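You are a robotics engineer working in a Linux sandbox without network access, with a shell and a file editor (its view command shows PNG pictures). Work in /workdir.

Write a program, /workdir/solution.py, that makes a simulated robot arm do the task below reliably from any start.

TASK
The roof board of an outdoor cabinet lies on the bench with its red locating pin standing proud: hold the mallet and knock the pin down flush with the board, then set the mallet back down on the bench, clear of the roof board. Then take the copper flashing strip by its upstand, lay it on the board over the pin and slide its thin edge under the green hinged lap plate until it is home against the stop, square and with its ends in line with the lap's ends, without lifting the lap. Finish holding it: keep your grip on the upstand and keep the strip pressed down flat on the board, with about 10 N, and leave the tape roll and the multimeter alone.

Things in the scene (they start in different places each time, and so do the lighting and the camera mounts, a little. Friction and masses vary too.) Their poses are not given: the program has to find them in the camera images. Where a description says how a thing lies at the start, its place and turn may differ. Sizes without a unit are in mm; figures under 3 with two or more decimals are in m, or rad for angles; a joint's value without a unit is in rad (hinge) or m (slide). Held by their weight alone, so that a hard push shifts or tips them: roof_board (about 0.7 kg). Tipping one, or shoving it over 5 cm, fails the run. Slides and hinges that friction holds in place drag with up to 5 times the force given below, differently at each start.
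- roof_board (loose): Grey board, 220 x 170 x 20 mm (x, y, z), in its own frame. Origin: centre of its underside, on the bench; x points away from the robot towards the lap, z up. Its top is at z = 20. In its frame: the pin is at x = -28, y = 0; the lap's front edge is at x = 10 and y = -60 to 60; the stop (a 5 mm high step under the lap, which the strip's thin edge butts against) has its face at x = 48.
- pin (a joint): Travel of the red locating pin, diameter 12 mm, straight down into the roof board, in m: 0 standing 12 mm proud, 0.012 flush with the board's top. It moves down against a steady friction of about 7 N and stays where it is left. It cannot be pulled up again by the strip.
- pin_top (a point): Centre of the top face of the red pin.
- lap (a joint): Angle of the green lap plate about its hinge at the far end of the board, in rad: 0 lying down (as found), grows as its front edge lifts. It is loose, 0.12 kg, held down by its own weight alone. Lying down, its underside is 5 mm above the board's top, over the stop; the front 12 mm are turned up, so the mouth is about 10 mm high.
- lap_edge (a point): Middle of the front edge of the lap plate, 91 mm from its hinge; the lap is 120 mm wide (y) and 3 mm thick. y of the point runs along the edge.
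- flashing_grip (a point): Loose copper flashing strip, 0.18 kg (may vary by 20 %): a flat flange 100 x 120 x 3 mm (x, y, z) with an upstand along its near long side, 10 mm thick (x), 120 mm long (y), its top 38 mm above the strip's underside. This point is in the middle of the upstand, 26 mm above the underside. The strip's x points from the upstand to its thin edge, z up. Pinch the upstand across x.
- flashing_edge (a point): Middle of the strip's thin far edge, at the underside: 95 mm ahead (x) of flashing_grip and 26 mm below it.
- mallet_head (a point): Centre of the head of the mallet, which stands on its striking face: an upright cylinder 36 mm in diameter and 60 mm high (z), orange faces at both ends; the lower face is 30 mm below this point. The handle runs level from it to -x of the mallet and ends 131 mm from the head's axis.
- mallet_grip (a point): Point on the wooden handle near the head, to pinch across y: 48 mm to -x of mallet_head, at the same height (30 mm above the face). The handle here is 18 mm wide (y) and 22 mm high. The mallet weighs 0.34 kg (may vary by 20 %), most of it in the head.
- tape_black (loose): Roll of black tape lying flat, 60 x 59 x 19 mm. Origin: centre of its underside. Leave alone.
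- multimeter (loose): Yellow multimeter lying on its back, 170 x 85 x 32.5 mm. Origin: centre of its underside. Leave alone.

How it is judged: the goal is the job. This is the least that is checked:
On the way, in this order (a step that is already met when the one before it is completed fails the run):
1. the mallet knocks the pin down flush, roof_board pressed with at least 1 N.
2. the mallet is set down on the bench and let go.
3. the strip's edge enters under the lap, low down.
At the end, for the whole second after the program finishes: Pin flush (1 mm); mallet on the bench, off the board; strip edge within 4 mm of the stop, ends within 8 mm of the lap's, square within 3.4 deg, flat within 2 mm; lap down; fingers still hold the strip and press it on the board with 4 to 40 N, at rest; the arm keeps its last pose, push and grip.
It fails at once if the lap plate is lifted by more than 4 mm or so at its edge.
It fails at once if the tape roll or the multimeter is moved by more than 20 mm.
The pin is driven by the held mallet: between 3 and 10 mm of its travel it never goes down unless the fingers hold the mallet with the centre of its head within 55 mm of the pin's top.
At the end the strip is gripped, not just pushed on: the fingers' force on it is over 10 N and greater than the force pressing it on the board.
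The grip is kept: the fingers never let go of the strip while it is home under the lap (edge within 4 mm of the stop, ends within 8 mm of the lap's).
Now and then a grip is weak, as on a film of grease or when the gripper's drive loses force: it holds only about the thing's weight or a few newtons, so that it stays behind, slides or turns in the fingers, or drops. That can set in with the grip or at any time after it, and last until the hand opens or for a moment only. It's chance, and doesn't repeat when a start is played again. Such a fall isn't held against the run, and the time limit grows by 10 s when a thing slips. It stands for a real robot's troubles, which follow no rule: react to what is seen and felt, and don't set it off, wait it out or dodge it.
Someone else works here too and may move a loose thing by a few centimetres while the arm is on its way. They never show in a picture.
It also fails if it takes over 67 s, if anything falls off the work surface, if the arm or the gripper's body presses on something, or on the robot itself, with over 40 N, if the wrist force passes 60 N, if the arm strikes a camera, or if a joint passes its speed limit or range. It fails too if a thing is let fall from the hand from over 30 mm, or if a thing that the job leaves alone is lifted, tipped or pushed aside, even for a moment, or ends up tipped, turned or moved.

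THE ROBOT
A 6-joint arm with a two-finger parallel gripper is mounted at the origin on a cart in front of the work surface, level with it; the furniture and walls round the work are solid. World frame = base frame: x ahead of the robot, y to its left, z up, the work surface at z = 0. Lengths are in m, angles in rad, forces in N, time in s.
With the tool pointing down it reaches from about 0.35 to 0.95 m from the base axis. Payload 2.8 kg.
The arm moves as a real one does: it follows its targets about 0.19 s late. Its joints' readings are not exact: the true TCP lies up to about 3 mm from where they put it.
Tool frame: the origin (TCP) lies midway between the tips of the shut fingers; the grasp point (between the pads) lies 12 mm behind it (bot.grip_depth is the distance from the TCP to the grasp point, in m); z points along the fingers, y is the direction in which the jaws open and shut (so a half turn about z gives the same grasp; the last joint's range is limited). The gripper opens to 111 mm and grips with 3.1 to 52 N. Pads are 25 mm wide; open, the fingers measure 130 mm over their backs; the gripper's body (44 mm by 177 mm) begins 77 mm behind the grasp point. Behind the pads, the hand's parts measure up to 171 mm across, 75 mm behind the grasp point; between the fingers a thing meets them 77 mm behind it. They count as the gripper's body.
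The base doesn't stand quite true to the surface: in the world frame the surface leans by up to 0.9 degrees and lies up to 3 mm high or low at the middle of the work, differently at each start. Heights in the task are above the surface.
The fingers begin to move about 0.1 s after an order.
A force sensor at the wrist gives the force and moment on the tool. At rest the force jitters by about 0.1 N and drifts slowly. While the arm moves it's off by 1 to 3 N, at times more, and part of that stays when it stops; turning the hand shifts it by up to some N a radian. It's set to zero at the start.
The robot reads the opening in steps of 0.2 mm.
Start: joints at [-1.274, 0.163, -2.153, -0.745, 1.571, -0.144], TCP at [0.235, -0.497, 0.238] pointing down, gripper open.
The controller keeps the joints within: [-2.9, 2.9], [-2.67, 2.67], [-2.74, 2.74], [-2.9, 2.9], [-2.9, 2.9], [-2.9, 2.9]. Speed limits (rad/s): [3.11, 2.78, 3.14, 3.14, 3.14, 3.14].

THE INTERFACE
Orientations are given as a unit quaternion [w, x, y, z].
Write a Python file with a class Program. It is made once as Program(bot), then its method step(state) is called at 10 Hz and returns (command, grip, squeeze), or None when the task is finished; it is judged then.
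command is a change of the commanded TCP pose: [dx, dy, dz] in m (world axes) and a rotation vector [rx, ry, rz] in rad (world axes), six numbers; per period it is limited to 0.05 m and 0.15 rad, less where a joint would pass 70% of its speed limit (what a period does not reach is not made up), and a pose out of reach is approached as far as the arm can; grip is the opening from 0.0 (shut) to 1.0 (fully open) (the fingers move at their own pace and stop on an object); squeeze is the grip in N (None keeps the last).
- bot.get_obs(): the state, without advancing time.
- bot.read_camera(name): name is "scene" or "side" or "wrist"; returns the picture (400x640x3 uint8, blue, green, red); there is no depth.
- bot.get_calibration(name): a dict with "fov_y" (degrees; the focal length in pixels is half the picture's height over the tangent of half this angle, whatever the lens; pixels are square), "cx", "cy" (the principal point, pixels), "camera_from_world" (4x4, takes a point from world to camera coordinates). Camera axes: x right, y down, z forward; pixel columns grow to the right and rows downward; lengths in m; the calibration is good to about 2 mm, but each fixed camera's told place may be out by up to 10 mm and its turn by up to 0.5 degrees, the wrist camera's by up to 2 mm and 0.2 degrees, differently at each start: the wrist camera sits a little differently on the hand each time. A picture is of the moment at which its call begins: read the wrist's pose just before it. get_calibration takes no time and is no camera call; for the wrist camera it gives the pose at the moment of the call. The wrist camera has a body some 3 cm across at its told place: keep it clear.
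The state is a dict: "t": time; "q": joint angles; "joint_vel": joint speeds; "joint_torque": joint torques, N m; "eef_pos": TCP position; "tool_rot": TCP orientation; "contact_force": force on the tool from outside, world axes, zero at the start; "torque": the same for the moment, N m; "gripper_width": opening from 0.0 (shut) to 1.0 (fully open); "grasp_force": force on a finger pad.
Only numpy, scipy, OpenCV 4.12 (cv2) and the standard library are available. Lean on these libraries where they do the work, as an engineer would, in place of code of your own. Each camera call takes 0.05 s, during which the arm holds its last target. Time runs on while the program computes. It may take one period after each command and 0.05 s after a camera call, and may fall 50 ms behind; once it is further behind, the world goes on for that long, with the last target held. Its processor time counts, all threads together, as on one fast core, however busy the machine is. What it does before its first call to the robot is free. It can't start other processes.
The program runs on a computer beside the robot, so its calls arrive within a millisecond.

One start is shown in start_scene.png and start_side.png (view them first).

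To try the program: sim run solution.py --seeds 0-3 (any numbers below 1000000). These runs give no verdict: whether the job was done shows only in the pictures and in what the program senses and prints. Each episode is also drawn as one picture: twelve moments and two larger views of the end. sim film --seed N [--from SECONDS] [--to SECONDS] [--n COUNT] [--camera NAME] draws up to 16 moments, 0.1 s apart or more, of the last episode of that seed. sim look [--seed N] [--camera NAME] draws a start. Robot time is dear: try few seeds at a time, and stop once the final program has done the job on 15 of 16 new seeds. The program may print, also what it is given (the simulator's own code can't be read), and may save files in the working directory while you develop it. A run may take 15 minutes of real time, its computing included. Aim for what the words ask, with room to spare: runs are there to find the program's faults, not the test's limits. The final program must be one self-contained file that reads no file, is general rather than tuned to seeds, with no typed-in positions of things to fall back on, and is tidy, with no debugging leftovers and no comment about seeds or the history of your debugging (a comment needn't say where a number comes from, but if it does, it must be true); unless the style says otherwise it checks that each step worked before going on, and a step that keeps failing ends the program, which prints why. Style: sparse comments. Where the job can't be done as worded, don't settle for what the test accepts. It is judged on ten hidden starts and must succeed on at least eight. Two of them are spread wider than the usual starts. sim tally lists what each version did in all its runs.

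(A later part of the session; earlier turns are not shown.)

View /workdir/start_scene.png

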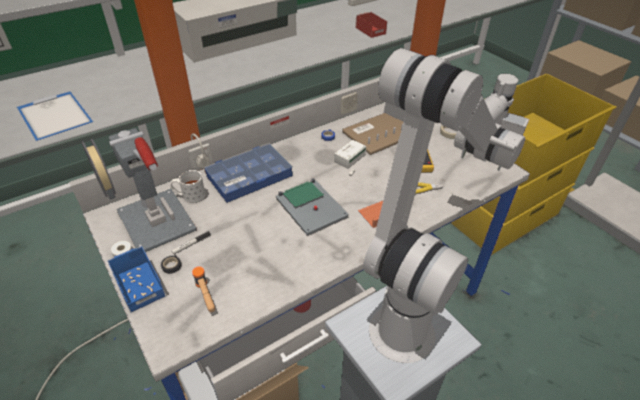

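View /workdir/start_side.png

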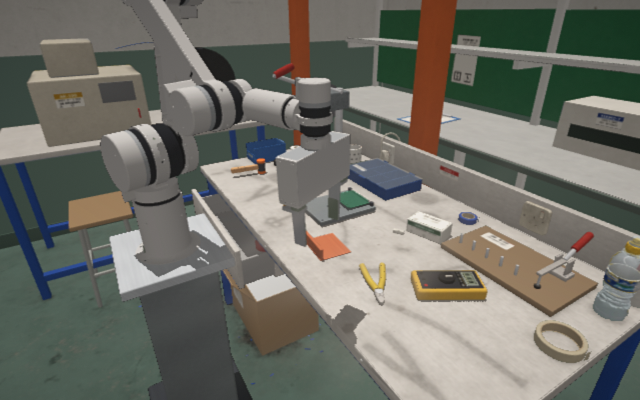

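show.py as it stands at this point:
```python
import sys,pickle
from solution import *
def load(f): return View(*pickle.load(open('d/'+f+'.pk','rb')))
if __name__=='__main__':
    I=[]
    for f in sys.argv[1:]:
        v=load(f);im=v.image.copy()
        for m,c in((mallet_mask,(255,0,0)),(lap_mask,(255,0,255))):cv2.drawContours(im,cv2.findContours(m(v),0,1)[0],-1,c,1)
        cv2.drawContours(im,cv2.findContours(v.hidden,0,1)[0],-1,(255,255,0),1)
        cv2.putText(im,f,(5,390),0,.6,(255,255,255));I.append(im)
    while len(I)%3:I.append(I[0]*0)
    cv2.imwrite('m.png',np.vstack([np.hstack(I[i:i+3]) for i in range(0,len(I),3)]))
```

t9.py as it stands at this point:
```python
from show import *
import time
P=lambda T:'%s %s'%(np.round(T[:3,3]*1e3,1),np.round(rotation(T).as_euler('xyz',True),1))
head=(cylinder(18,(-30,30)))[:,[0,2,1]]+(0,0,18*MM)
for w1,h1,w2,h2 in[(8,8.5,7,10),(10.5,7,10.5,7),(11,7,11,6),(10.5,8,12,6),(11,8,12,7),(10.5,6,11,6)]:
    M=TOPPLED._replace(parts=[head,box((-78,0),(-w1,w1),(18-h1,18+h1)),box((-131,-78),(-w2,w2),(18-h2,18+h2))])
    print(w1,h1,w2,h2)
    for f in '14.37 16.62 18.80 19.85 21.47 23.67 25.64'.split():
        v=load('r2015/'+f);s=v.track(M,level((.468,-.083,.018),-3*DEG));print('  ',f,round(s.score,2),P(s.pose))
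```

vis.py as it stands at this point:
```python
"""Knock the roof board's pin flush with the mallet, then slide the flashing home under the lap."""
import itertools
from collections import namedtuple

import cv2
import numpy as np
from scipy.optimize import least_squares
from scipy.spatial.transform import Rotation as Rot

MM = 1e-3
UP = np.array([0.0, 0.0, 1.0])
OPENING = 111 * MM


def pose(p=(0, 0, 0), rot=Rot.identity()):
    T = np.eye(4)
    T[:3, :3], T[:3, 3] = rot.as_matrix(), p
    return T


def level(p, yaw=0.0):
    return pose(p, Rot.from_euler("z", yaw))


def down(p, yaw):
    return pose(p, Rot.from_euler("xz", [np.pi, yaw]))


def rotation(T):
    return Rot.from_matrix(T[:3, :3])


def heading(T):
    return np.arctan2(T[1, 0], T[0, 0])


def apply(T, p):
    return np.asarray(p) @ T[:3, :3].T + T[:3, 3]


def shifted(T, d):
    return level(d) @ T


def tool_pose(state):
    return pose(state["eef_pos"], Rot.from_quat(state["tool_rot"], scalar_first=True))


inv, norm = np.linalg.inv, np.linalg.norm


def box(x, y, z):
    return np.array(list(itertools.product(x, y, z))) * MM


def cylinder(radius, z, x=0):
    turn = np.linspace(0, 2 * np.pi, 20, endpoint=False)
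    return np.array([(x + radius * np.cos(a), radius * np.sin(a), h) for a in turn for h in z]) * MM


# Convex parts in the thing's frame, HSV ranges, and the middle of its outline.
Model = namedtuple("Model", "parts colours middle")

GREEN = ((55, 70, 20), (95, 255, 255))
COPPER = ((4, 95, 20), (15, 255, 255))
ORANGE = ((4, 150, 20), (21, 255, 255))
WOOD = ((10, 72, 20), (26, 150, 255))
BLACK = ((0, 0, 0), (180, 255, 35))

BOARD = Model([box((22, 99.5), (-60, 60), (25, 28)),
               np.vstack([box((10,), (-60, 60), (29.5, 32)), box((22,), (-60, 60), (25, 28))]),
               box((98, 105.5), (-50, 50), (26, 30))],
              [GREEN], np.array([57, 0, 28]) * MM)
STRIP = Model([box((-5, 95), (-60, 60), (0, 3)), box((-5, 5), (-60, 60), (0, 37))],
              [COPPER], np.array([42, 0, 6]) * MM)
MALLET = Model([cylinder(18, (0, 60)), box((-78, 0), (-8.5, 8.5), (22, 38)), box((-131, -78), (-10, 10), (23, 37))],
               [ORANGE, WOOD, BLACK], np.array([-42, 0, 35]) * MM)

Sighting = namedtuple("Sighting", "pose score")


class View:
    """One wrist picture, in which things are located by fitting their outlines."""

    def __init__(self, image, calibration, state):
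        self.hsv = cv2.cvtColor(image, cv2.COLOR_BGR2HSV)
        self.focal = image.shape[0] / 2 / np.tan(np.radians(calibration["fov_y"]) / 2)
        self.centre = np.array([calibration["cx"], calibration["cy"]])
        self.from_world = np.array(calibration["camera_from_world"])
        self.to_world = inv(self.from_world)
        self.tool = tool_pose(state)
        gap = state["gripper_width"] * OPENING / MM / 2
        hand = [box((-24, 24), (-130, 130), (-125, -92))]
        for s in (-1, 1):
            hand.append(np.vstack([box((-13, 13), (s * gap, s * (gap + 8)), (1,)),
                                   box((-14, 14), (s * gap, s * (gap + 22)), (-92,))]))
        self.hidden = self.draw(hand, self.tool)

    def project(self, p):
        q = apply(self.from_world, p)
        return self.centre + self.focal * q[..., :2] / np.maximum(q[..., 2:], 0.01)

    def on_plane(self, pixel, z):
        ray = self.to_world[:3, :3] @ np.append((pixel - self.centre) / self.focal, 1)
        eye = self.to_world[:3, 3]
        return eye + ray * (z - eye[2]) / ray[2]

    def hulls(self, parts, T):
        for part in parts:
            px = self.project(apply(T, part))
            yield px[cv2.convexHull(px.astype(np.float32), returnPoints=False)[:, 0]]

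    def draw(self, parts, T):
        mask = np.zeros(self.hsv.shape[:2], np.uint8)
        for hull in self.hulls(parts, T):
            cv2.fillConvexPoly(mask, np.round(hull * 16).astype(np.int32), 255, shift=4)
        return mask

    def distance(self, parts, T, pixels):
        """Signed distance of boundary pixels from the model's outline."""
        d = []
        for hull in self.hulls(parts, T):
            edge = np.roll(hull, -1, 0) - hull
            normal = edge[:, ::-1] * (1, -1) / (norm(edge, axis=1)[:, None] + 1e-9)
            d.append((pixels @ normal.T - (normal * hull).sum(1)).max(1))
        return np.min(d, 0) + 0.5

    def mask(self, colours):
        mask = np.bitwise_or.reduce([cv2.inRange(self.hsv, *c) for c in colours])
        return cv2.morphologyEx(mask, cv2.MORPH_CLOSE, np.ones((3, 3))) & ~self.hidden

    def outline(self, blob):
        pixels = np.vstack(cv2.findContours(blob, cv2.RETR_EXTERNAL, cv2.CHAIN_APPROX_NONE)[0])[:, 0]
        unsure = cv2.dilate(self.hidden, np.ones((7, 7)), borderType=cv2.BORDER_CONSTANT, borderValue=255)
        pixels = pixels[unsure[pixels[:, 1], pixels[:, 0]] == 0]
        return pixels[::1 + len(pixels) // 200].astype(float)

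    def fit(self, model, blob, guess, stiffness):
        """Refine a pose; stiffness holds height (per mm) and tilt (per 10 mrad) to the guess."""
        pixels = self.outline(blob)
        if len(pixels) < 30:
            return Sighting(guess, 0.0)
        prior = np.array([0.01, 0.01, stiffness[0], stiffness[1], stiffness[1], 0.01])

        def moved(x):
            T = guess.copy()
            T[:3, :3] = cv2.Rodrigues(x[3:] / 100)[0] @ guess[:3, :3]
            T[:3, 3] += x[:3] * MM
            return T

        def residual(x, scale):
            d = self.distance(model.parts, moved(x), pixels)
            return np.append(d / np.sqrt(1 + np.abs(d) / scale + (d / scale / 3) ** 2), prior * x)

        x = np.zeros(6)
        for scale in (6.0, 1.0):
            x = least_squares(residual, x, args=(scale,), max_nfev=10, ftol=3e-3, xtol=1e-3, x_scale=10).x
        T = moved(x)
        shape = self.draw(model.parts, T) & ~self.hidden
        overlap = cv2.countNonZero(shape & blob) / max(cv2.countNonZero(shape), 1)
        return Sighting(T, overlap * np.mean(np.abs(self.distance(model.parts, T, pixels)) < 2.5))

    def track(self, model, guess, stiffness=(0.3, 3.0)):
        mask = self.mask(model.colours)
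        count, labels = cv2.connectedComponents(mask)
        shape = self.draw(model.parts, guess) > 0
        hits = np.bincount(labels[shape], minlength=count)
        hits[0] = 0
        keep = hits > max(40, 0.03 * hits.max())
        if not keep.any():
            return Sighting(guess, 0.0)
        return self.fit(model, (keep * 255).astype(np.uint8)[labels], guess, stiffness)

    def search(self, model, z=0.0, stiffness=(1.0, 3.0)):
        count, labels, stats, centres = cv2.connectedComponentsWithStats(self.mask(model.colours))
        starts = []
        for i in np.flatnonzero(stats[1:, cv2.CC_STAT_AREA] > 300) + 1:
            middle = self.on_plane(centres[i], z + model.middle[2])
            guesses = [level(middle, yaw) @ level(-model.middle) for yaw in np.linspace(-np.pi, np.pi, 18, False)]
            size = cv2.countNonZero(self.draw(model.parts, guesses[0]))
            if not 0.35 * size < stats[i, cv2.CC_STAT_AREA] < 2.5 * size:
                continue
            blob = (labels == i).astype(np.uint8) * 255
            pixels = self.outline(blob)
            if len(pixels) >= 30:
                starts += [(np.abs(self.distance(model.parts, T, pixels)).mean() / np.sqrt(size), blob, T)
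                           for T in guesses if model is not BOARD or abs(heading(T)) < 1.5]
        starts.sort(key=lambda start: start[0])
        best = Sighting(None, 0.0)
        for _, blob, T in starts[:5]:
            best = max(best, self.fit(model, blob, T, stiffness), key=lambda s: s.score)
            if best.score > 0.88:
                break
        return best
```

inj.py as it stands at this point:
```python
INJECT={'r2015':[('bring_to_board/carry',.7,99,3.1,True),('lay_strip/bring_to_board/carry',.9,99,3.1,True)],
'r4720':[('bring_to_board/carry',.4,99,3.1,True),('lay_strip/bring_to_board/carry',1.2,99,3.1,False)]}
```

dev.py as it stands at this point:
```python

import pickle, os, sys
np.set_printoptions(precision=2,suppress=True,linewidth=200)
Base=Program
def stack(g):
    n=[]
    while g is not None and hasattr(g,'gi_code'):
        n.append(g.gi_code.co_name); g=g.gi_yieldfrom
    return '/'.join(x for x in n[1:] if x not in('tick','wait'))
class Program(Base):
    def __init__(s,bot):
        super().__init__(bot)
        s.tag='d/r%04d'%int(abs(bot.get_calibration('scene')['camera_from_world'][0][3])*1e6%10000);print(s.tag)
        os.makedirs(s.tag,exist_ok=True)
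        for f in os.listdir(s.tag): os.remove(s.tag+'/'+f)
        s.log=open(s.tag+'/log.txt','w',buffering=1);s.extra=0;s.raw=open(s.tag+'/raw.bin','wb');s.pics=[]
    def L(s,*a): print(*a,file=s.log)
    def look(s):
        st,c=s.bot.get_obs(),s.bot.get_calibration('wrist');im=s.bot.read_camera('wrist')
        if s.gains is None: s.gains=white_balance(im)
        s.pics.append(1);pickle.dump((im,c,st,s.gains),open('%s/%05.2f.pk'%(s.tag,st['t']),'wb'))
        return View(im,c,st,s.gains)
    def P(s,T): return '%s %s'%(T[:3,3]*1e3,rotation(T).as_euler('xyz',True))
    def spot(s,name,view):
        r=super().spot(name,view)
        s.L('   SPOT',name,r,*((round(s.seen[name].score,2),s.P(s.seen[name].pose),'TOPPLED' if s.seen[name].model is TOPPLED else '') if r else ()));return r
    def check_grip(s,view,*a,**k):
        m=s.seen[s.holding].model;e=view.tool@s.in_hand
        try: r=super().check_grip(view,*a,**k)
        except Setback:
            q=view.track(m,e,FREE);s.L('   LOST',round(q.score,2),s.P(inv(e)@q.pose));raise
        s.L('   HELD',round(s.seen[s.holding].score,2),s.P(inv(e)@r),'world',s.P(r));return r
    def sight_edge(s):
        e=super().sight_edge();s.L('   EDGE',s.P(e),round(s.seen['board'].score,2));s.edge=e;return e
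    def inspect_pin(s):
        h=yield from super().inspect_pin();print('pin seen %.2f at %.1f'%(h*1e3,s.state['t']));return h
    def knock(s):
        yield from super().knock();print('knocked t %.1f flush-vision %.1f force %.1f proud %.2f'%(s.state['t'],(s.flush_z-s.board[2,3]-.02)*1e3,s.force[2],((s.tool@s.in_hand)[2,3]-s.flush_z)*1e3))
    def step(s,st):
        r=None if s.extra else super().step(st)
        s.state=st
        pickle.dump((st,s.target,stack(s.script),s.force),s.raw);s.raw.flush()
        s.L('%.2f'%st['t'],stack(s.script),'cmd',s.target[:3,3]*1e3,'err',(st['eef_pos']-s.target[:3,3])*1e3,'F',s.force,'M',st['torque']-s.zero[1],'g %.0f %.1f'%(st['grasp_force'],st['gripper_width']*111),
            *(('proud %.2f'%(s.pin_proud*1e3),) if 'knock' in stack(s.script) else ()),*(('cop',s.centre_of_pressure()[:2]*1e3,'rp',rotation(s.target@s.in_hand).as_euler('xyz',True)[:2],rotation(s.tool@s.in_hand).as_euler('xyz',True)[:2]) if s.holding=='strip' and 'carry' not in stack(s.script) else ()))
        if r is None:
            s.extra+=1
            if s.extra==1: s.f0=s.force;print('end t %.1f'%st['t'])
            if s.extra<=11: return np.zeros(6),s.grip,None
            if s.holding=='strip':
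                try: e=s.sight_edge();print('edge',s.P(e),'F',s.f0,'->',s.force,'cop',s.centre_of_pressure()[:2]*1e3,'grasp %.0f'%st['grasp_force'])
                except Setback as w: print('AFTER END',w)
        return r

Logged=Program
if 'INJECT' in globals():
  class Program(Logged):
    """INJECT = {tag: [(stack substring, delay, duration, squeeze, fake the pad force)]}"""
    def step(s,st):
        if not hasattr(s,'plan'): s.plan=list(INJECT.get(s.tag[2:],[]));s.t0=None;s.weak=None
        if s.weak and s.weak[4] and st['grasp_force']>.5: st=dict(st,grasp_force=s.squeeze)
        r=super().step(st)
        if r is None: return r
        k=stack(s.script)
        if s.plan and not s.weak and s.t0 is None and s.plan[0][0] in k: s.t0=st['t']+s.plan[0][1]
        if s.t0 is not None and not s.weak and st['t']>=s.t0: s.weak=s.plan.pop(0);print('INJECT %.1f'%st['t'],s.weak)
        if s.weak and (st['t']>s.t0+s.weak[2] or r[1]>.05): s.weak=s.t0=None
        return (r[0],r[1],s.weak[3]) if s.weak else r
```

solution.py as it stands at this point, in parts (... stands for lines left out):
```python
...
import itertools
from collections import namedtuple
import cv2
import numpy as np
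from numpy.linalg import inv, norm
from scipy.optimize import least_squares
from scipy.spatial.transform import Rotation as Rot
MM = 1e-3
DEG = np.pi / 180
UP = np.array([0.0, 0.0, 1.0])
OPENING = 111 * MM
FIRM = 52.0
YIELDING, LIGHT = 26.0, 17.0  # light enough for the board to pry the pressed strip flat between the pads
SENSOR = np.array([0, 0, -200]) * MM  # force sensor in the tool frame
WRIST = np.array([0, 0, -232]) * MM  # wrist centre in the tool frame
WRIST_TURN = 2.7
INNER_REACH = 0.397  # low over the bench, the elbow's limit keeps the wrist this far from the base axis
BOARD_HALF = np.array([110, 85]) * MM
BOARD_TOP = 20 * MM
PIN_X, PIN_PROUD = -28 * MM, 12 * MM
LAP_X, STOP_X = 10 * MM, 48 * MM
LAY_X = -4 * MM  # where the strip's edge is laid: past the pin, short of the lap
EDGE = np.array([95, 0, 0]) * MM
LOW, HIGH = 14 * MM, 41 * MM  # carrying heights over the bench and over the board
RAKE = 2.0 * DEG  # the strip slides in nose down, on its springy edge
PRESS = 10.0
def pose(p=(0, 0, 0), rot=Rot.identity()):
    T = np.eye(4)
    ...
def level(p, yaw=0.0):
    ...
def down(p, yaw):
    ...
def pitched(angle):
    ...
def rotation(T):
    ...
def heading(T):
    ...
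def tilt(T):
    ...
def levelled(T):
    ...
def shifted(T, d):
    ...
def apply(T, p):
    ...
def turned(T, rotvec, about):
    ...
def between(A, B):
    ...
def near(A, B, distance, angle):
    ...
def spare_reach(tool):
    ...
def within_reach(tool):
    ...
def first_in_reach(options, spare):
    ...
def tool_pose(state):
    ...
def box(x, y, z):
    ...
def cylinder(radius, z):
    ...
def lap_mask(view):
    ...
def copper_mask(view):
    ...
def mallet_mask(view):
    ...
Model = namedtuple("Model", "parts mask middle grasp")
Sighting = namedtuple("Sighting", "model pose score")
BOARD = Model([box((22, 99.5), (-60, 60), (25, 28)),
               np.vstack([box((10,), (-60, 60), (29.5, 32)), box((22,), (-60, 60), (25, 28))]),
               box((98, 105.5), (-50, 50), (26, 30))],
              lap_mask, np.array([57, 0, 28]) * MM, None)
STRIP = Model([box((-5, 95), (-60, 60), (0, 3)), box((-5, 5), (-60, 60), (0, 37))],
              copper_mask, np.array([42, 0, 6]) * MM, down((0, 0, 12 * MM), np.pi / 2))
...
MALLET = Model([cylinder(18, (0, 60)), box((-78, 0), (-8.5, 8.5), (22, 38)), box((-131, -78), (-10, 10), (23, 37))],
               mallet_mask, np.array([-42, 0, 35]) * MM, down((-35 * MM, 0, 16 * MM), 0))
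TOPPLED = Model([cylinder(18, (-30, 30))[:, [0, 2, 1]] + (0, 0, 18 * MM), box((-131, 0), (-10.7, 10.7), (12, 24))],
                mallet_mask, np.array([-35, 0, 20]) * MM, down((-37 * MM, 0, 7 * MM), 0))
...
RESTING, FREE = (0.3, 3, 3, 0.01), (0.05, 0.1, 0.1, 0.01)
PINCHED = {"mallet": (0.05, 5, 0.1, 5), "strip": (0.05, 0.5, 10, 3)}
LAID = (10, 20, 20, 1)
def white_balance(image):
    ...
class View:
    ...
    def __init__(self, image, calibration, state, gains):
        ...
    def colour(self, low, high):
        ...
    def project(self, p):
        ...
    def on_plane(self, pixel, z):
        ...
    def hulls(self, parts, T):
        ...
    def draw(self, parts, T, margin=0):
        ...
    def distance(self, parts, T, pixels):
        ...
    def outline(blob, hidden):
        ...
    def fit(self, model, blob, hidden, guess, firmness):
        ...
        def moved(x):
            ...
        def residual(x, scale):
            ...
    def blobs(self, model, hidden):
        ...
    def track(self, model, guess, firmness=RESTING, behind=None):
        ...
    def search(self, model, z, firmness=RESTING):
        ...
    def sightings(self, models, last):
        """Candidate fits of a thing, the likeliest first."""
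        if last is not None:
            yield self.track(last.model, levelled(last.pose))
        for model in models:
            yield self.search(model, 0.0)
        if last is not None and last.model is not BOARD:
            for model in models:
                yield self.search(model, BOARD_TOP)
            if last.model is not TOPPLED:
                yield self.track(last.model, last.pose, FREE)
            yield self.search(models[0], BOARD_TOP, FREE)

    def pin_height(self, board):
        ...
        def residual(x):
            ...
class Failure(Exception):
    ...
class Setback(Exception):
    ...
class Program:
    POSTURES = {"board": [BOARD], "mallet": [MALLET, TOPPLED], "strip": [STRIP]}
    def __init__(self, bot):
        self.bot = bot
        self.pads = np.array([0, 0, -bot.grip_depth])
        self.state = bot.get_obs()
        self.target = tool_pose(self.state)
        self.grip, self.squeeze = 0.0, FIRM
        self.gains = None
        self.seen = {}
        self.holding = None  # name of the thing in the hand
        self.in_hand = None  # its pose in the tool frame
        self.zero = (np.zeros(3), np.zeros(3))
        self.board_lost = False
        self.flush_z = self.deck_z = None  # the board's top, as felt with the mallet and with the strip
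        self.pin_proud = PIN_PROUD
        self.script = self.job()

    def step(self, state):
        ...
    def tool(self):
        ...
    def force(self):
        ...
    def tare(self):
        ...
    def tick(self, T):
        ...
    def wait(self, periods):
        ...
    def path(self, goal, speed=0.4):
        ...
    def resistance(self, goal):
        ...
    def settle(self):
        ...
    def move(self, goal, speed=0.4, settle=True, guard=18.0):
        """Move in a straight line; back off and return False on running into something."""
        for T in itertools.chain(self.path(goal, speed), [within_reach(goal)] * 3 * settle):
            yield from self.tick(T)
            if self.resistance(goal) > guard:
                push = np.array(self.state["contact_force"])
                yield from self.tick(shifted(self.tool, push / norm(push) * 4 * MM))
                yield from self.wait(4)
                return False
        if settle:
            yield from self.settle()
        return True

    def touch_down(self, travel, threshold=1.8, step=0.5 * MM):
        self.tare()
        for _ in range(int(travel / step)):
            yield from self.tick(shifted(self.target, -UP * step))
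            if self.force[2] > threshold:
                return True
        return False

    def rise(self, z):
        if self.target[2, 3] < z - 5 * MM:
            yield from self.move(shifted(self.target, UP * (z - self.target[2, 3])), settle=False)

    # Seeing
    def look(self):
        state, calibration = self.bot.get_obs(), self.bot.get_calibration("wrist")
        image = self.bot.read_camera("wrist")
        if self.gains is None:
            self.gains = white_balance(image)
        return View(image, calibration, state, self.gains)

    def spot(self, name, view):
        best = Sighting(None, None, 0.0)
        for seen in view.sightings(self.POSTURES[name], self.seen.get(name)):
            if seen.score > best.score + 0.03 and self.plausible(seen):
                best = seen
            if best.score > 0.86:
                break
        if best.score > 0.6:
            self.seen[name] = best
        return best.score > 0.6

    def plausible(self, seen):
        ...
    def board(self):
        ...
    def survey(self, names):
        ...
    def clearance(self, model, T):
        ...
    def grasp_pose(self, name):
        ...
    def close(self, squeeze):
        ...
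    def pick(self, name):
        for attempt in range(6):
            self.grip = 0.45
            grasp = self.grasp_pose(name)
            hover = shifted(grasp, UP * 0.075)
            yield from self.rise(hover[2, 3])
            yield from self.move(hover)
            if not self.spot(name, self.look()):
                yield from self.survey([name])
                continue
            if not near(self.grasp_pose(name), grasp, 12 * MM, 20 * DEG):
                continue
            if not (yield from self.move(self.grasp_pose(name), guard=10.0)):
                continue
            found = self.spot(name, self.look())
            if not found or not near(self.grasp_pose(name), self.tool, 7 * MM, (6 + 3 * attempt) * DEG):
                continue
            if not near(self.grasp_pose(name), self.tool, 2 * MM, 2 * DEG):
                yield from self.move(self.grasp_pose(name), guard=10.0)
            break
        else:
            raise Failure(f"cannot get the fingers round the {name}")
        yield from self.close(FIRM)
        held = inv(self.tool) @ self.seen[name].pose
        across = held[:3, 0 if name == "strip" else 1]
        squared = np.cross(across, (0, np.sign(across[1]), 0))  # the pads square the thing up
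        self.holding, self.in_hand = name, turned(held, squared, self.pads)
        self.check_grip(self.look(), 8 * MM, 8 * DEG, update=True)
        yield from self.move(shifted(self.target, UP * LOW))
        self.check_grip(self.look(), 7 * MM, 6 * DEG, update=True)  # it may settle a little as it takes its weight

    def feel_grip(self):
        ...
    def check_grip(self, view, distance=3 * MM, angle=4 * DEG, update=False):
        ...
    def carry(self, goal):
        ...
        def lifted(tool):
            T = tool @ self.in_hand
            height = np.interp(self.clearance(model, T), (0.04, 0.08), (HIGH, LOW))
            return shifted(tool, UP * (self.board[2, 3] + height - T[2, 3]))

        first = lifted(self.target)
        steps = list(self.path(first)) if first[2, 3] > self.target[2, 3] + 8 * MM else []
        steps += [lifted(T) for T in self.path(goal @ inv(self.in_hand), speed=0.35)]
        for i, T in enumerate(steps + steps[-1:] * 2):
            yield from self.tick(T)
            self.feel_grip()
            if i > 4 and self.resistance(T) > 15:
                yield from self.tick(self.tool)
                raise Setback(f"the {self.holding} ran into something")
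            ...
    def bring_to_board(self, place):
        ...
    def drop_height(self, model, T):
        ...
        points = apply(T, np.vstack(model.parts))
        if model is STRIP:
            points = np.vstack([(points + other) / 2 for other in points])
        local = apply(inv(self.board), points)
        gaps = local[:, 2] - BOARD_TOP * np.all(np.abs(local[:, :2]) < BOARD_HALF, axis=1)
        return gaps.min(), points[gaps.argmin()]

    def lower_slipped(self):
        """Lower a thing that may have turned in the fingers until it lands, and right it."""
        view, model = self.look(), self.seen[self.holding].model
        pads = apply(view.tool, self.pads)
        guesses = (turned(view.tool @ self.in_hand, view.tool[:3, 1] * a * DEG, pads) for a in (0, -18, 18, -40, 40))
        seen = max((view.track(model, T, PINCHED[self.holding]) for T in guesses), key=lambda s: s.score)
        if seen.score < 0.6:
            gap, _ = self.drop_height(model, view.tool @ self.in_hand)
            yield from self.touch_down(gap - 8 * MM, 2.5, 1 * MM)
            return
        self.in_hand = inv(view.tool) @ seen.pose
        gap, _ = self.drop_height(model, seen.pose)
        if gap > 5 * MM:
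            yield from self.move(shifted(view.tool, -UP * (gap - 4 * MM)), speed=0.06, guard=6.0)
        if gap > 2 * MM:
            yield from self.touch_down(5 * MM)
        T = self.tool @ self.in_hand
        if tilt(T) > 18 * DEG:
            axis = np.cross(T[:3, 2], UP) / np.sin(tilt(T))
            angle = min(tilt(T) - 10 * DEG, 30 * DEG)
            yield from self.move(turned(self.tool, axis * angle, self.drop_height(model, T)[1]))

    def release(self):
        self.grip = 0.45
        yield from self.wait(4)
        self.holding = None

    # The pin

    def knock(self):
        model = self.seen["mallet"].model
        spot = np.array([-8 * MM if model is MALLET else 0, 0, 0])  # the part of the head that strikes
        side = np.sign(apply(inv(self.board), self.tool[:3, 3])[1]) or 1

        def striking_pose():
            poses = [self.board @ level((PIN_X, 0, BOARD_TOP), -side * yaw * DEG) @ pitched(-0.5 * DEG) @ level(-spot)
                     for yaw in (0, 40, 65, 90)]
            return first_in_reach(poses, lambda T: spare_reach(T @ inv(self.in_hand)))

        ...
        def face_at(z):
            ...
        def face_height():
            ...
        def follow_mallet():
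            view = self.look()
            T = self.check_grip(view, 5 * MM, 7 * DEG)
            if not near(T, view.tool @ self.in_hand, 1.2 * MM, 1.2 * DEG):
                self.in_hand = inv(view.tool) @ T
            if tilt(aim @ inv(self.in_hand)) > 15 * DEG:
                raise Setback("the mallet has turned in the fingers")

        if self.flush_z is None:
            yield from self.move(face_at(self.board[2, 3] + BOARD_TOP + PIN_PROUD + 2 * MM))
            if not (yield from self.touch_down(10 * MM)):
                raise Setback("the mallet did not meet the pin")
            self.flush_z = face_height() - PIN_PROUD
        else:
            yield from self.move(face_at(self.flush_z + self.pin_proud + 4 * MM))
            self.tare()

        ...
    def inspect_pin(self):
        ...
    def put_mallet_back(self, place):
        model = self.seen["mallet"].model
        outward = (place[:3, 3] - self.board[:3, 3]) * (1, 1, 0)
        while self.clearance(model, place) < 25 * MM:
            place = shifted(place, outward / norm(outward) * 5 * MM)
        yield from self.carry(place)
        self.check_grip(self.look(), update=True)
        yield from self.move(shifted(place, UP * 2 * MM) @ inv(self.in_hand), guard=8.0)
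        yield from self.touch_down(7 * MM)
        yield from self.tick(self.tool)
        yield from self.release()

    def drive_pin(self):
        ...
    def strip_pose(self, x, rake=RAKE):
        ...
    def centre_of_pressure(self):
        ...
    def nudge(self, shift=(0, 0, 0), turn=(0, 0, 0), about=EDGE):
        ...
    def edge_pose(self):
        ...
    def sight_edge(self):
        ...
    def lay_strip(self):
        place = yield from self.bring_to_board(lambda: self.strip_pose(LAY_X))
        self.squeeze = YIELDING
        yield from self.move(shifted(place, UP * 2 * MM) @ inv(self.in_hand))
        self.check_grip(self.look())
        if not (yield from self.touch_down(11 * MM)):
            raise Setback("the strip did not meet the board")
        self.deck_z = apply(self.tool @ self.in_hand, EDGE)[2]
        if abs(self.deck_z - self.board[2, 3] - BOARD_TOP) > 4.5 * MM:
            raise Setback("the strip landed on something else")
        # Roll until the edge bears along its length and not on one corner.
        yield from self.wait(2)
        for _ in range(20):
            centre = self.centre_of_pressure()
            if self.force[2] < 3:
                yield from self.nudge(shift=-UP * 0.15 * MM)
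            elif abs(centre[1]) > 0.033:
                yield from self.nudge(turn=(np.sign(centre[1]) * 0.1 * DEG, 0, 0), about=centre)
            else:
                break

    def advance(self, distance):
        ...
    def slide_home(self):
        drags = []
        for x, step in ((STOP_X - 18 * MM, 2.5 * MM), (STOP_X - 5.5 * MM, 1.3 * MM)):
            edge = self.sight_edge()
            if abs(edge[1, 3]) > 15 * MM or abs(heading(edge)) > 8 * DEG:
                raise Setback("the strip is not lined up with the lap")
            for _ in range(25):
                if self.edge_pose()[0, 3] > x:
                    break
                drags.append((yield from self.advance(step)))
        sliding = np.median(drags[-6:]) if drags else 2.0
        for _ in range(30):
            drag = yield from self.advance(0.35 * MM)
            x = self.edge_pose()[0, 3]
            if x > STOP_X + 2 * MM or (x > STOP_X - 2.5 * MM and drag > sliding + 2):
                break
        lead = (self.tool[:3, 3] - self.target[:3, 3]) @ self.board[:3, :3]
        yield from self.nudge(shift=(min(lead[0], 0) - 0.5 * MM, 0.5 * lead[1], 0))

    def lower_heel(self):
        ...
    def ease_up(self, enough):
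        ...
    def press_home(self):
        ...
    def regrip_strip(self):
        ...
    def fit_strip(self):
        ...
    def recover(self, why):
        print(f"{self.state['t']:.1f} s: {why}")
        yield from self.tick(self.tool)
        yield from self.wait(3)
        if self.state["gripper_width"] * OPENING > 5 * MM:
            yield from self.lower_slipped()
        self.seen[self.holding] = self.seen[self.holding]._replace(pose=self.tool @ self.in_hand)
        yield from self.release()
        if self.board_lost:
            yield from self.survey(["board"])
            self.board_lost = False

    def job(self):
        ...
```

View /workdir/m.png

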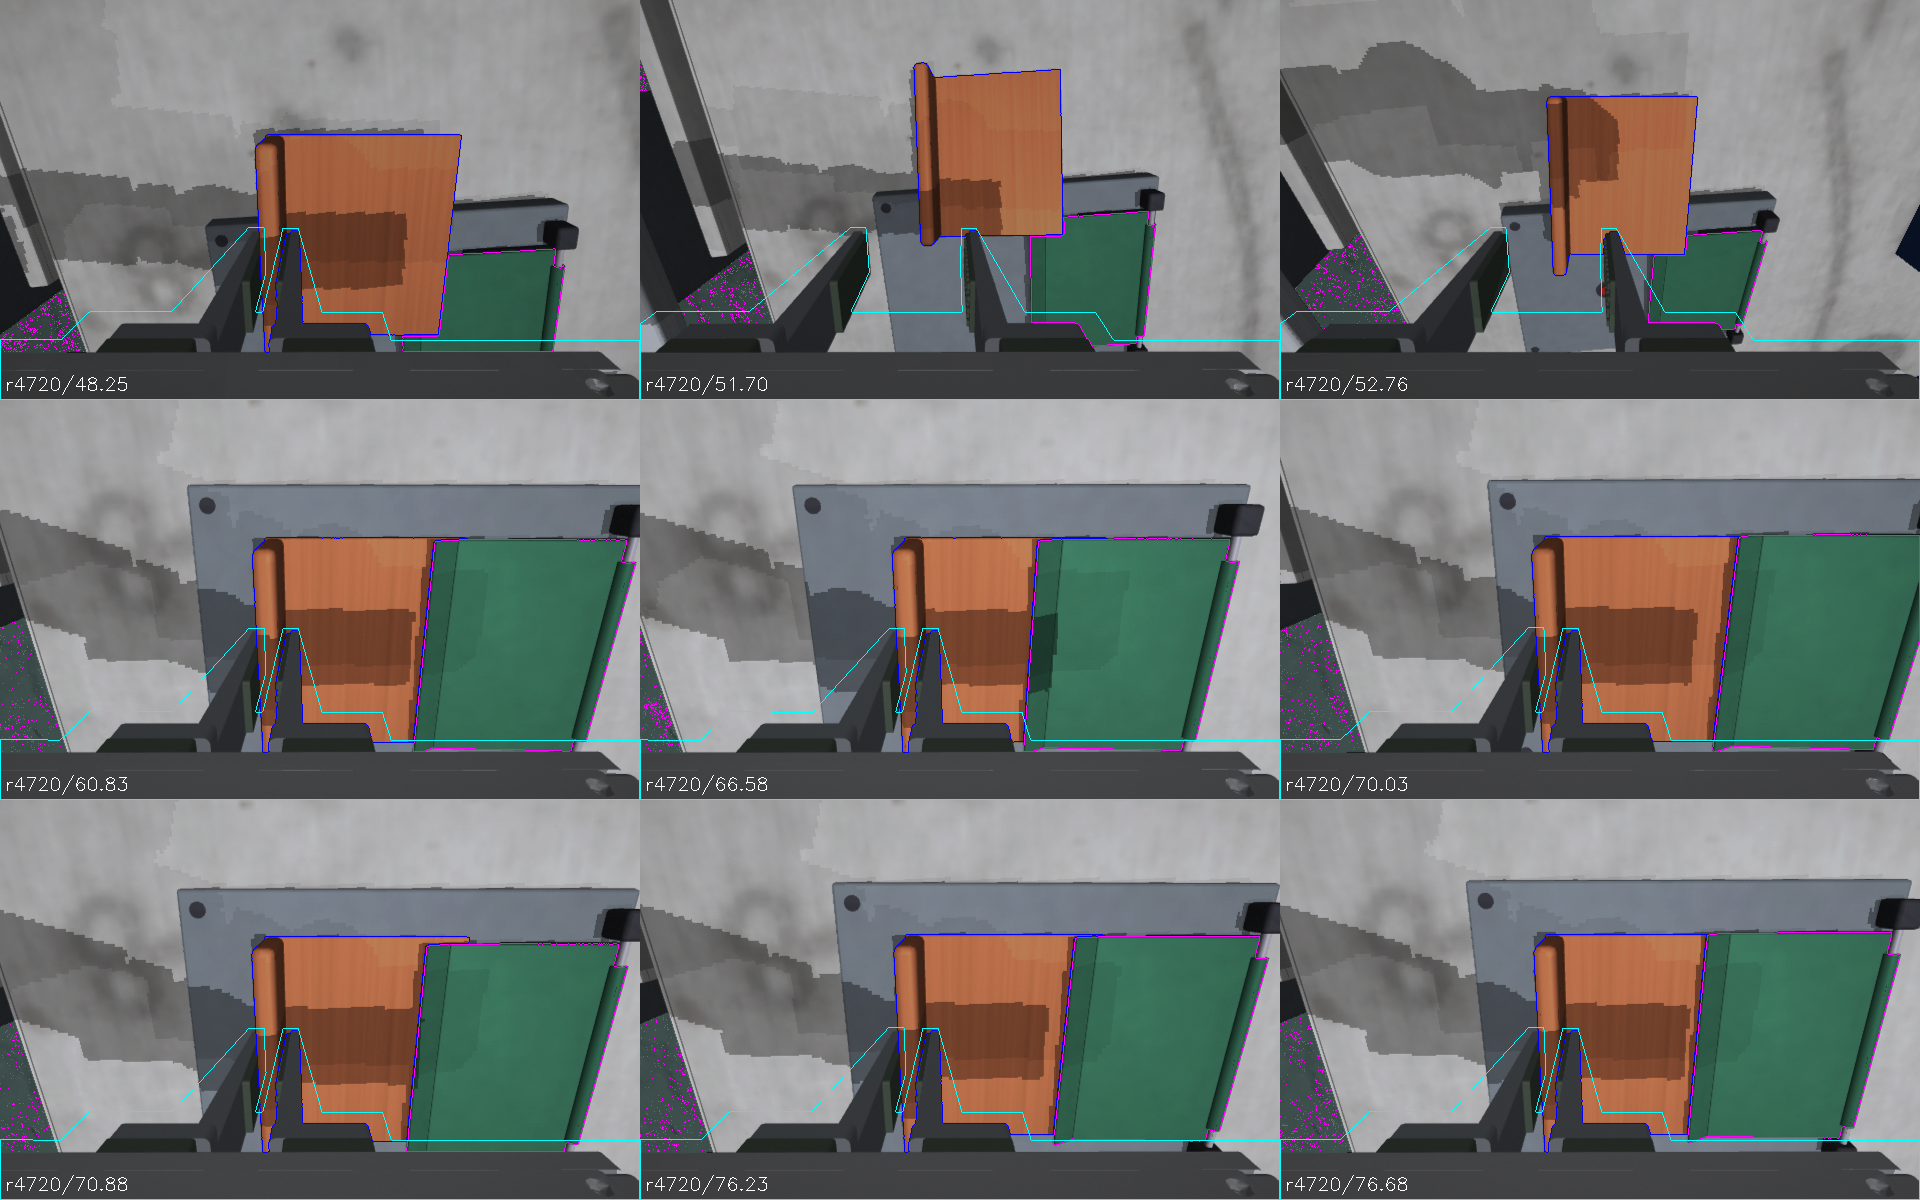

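```bash
cd /workdir; cat > t9.py <<'E'
from show import *
import time
P=lambda T:'%s %s'%(np.round(T[:3,3]*1e3,1),np.round(rotation(T).as_euler('xyz',True),1))
for firm in (RESTING,(0.05,0.03,1,0.01),(0.05,0.03,.3,0.01),FREE):
    print(firm)
    for f in '17.28 18.85 20.30 21.79 23.29'.split():
        v=load('r2015/'+f);s=v.track(TOPPLED,level((.457,-.113,.014),-21*DEG),firm);print('  ',f,round(s.score,2),P(s.pose))
for f in('08.10','08.55'):
  v=load('r4720/'+f);ih=inv(MALLET.grasp)
  for firm in (PINCHED['mallet'],(0.05,1,0.05,1)):
    for a in (0,18,-18,40,-40,55,-55):
        T=turned(v.tool@ih,v.tool[:3,1]*a*DEG,apply(v.tool,(0,0,-.012)));s=v.track(MALLET,T,firm);print(f,firm,a,round(s.score,2),P(s.pose))
E
python3 t9.py
```

```text
(0.3, 3, 3, 0.01)
   17.28 0.79 [ 458.8 -110.5   16.6] [  0.1   0.1 -19.3]
   18.85 0.78 [ 457.7 -113.9   18.3] [  0.    0.1 -21.6]
   20.30 0.61 [ 457.3 -113.1   10.4] [  0.1   0.1 -22.4]
   21.79 0.77 [ 457.5 -114.2   17.3] [  0.    0.1 -22.1]
   23.29 0.61 [ 457.2 -113.3   10.7] [  0.1   0.1 -22.7]
(0.05, 0.03, 1, 0.01)
   17.28 0.89 [ 459.1 -106.1   10.9] [ 23.3   1.6 -20.6]
   18.85 0.78 [ 457.7 -113.7   19.5] [  0.6   0.6 -21.6]
   20.30 0.93 [ 460.1 -106.    13.6] [ 19.    0.6 -21.1]
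   21.79 0.78 [ 457.9 -113.3   18.6] [  3.    0.6 -21.7]
   23.29 0.94 [ 460.1 -105.9   13.7] [ 19.3   0.6 -21.2]
(0.05, 0.03, 0.3, 0.01)
   17.28 0.93 [ 458.4 -105.5   10.1] [ 24.4   4.1 -20.7]
   18.85 0.93 [ 458.7 -105.2   11. ] [ 21.7   3.5 -20.9]
   20.30 0.94 [ 459.3 -105.6   13.3] [ 19.    2.8 -20.7]
   21.79 0.93 [ 459.  -105.    11.8] [ 23.    3.4 -21. ]
   23.29 0.96 [ 459.2 -104.5   12.2] [ 22.7   3.4 -21. ]
(0.05, 0.1, 0.1, 0.01)
   17.28 0.93 [ 457.8 -106.2    8.6] [ 21.5   4.6 -20.6]
   18.85 0.88 [ 457.4 -108.4   18.7] [ 10.8   7.4 -20.2]
   20.30 0.94 [ 458.8 -105.4   13. ] [ 18.7   4.3 -20.4]
   21.79 0.89 [ 457.6 -107.9   17.9] [ 13.1   7.1 -20.2]
   23.29 0.95 [ 458.9 -105.4   13.3] [ 19.1   4.  -20.5]
08.10 (0.05, 5, 0.1, 5) 0 0.65 [ 548.  -234.7   36.2] [  0.  -29.4  14.1]
08.10 (0.05, 5, 0.1, 5) 18 0.67 [ 549.1 -234.3   35. ] [  0.  -37.   14.1]
08.10 (0.05, 5, 0.1, 5) -18 0.96 [ 506.4 -244.9   12.7] [ 0.  49.7 14.1]
08.10 (0.05, 5, 0.1, 5) 40 0.68 [ 550.6 -233.8   32.5] [  0.  -45.8  14.1]
08.10 (0.05, 5, 0.1, 5) -40 0.97 [ 505.5 -245.1   13.5] [ 0.  51.5 14.1]
08.10 (0.05, 5, 0.1, 5) 55 0.67 [ 551.8 -233.5   31.6] [  0.  -51.6  14.1]
08.10 (0.05, 5, 0.1, 5) -55 0.97 [ 504.9 -245.2   14. ] [ 0.  52.7 14.1]
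08.10 (0.05, 1, 0.05, 1) 0 0.69 [ 549.9 -233.7   31.6] [  0.8 -43.4  14.1]
08.10 (0.05, 1, 0.05, 1) 18 0.69 [ 550.3 -233.6   31.5] [  0.9 -45.4  14.1]
08.10 (0.05, 1, 0.05, 1) -18 0.97 [ 505.7 -244.9   13.3] [ 0.3 51.1 14.1]
08.10 (0.05, 1, 0.05, 1) 40 0.69 [ 550.7 -233.5   31.8] [  0.8 -47.2  14.1]
08.10 (0.05, 1, 0.05, 1) -40 0.97 [ 505.3 -245.    13.6] [ 0.2 51.9 14.1]
08.10 (0.05, 1, 0.05, 1) 55 0.69 [ 551.2 -233.3   31.7] [  0.8 -49.4  14.1]
08.10 (0.05, 1, 0.05, 1) -55 0.97 [ 505.1 -245.1   13.8] [ 0.1 52.3 14.1]
08.55 (0.05, 5, 0.1, 5) 0 0.54 [ 530.4 -230.5  -15.1] [-0.1  9.7 14. ]
08.55 (0.05, 5, 0.1, 5) 18 0.25 [ 535.6 -228.3  -31.4] [ -0.1 -45.6  14.1]
08.55 (0.05, 5, 0.1, 5) -18 0.51 [ 523.9 -231.9  -14.3] [-0.1 16.8 14. ]
08.55 (0.05, 5, 0.1, 5) 40 0.27 [ 550.  -225.1    1.9] [ -0.5 -81.2  14.6]
08.55 (0.05, 5, 0.1, 5) -40 0.51 [ 523.1 -231.8  -15.5] [-0.1 17.4 14. ]
08.55 (0.05, 5, 0.1, 5) 55 0.24 [ 546.2 -225.5   23. ] [-179.7  -72.4 -166.3]
08.55 (0.05, 5, 0.1, 5) -55 0.55 [ 530.  -230.9  -14.1] [-0.1 10.4 14. ]
08.55 (0.05, 1, 0.05, 1) 0 0.55 [ 530.2 -231.1  -14.2] [-0.5 10.2 13.4]
08.55 (0.05, 1, 0.05, 1) 18 0.29 [ 547.4 -224.9    6.4] [-177.8  -87.4 -167.8]
08.55 (0.05, 1, 0.05, 1) -18 0.52 [ 524.1 -231.6  -12. ] [ 0.6 16.8 13.4]
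08.55 (0.05, 1, 0.05, 1) 40 0.21 [ 542.5 -228.    46.6] [ 179.1  -24.4 -166. ]
08.55 (0.05, 1, 0.05, 1) -40 0.52 [ 524.3 -231.7  -11.9] [ 0.6 16.6 13.5]
08.55 (0.05, 1, 0.05, 1) 55 0.21 [ 542.5 -228.    47. ] [ 179.   -24.3 -166. ]
08.55 (0.05, 1, 0.05, 1) -55 0.52 [ 523.8 -231.5  -12.1] [ 0.7 17.1 13.4]
```

```bash
cd /workdir; cat > e1.py <<'E'
exec(open('ed.py').read())
rep('''            if last.model is not TOPPLED:
                yield self.track(last.model, last.pose, FREE)
            yield self.search(models[0], BOARD_TOP, FREE)
''','''            yield self.track(last.model, last.pose, FREE)
            for model in models:
                yield self.search(model, BOARD_TOP, FREE)
''')
rep("(0.05, 0.1, 0.1, 0.01)\nPINCHED","(0.05, 0.04, 0.15, 0.01)\nPINCHED")
rep("best.score > 0.86","best.score > 0.88")
rep('''            found = self.spot(name, self.look())
            if not found or not near(self.grasp_pose(name), self.tool, 7 * MM, (6 + 3 * attempt) * DEG):
                continue
''','''            found = self.spot(name, self.look())
            offset, turn = between(self.tool, self.grasp_pose(name))
            if not found or norm(offset * (1, 1, 0.5)) > 7 * MM or norm(turn) > (7 + 3 * attempt) * DEG:
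                continue
''')
rep('''    def touch_down(self, travel, threshold=1.8, step=0.5 * MM):
        self.tare()
        for _ in range(int(travel / step)):
            yield from self.tick(shifted(self.target, -UP * step))
            if self.force[2] > threshold:
                return True
        return False
''','''    def land(self, contact, beyond, speed=0.4):
        """Lower the tool to where contact is expected, and on until it is felt."""
        self.tare()
        yield from self.move(shifted(contact, UP * 2.5 * MM), speed, guard=8.0)
        if self.force[2] > 3:
            return True
        self.tare()
        for _ in range(5 + int(beyond / (0.5 * MM))):
            yield from self.tick(shifted(self.target, -UP * 0.5 * MM))
            if self.force[2] > 1.8:
                return True
        return False

    def halt(self):
        """Stop about where the arm would coast to, and take up the target afresh from there."""
        d, r = between(self.target, self.tool)
        yield from self.tick(shifted(turned(self.target, r / 2, self.target[:3, 3]), d / 2))
        yield from self.wait(4)
        self.target = self.tool
''')
rep('''        return View(image, calibration, state, self.gains)
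''','''        self.view = View(image, calibration, state, self.gains)
        return self.view
''')
rep("        self.gains = None\n","        self.gains = self.view = None\n")
sub('    def lower_slipped','    def release','''    def lower_slipped(self):
        """Lower a thing that may have turned in the fingers until it lands, and right it."""
        model, earlier = self.seen[self.holding].model, self.view
        for view in (self.look(), earlier):
            pads = apply(view.tool, self.pads)
            guesses = (turned(view.tool @ self.in_hand, view.tool[:3, 1] * a * DEG, pads) for a in (0, -30, 30))
            seen = max((view.track(model, T, PINCHED[self.holding]) for T in guesses), key=lambda s: s.score)
            if seen.score > 0.75:
                self.in_hand = inv(view.tool) @ seen.pose
                break
        gap, _ = self.drop_height(model, self.tool @ self.in_hand)
        if gap > 5 * MM:
            yield from self.move(shifted(self.tool, -UP * (gap - 3 * MM)), speed=0.06, guard=6.0)
        T = self.tool @ self.in_hand
        if tilt(T) > 25 * DEG and seen.score > 0.75:
            # Hinged loosely in the pads, it is rocked back about the corner that it stands on.
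            self.squeeze = 5.0
            start, corner = self.tool, self.drop_height(model, T)[1]
            pads = apply(start, self.pads)
            for share in (0.35, 0.7):
                rocked = turned(level(pads), np.cross(T[:3, 2], UP) / np.sin(tilt(T)) * tilt(T) * share, corner)
                yield from self.move(shifted(start, rocked[:3, 3] - pads), speed=0.08, settle=share > 0.5, guard=12.0)

''')
rep('''            yield from self.move(face_at(self.board[2, 3] + BOARD_TOP + PIN_PROUD + 2 * MM))
            if not (yield from self.touch_down(10 * MM)):
''','''            if not (yield from self.land(face_at(self.board[2, 3] + BOARD_TOP + PIN_PROUD), 8 * MM)):
''')
rep('''        yield from self.move(shifted(place, UP * 2 * MM) @ inv(self.in_hand), guard=8.0)
        yield from self.touch_down(7 * MM)
''','''        yield from self.land(place @ inv(self.in_hand), 6 * MM)
''')
rep('''        yield from self.move(shifted(place, UP * 2 * MM) @ inv(self.in_hand))
        self.check_grip(self.look())
        if not (yield from self.touch_down(11 * MM)):
            raise Setback("the strip did not meet the board")
''','''        if not (yield from self.land(place @ inv(self.in_hand), 9 * MM)):
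            raise Setback("the strip did not meet the board")
        self.check_grip(self.look(), 4 * MM)
''')
rep('''        spot = np.array([-8 * MM if model is MALLET else 0, 0, 0])  # the part of the head that strikes
''','''        spot = np.array([-8, 0, 0] if model is MALLET else [0, 20, 0]) * MM  # the part of the head that strikes
''')
rep("shift=(min(lead[0], 0) - 0.5 * MM,","shift=(np.clip(lead[0], -2 * MM, 0) - 0.5 * MM,")
rep('''        yield from self.wait(4)
        yield from self.move(shifted(self.tool, UP * (self.deck_z + STRIP.grasp[2, 3] - self.tool[2, 3])))
        yield from self.close(YIELDING)
        clear = self.tool[2, 3] + 1.5 * MM
''','''        yield from self.wait(4)
        self.target = self.tool
        yield from self.move(shifted(self.tool, UP * (self.deck_z + STRIP.grasp[2, 3] - self.tool[2, 3])))
        strip = self.tool @ self.in_hand
        self.in_hand = inv(self.tool) @ shifted(strip, UP * (self.deck_z - strip[2, 3]))
        yield from self.close(YIELDING)
        clear = self.tool[2, 3] + 1 * MM
''')
rep('''        yield from self.tick(self.tool)
        yield from self.wait(3)
        if self.state''','''        yield from self.halt()
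        if self.state''')
rep('''_replace(pose=self.tool @ self.in_hand)
        yield from self.release()
''','''_replace(pose=levelled(self.tool @ self.in_hand))
        yield from self.release()
        self.target = self.tool
''')
rep('''                yield from self.tick(self.tool)
                raise Setback(f"the {self.holding} ran''','''                raise Setback(f"the {self.holding} ran''')
rep("def land(self, contact, beyond, speed=0.4)","def land(self, contact, beyond)")
rep("UP * 2.5 * MM), speed, guard=8.0)","UP * 2.5 * MM), guard=12.0)")
open('solution.py','w').write(s)
E
python3 e1.py; grep -n touch_down solution.py
sed -i 's/        return View(im,c,st,s.gains)/        s.view=View(im,c,st,s.gains);return s.view/' dev.py
cat > inj.py <<'E'
INJECT={'r2015':[('bring_to_board/carry',.7,99,3.1,True)],
'r4720':[('bring_to_board/carry',.4,99,3.1,True)]}
E
cat solution.py inj.py dev.py > run.py; sim run run.py --seeds 8; sim run run.py --seeds 6
```

```text
seed 8: stopped at 10.52 s: the force at the wrist passed 60 N (10.52 s, 0.19 s of it while the program computed)
  peaks (forces smoothed over 0.04 s; joint_speed as a share of its limit): {'wrist_N': 63.65, 'joint_speed': 0.37}; upsets: ['mallet was moved 16 mm at 3.8 s']
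  printed:
    d/r2015
    INJECT 8.8 ('bring_to_board/carry', 0.7, 99, 3.1, True)
    9.2 s: the mallet slipped in the fingers
seed 8 drawn, picture: /workdir/pics/film_30_8.png
1 run
seed 6: ran (45.19 s, 0.09 s of it while the program computed)
  peaks (forces smoothed over 0.04 s; joint_speed as a share of its limit): {'wrist_N': 19.95, 'joint_speed': 0.33}
  printed:
    d/r4720
    INJECT 7.9 ('bring_to_board/carry', 0.4, 99, 3.1, True)
    8.1 s: the mallet slipped in the fingers
    knocked t 20.7 flush-vision -0.5 force 21.5 proud 0.26
    pin seen 0.18 at 22.2
    Done: pin flush, mallet on the bench, strip home and pressed
    end t 42.7
    edge [48.04  0.34 17.6 ] [-0.01  2.   -0.01] F [-12.06   1.51   9.78] -> [-11.9    1.47  10.33] cop [71.23 -0.51] grasp 33
seed 6 drawn, picture: /workdir/pics/film_31_6.png
1 run
```

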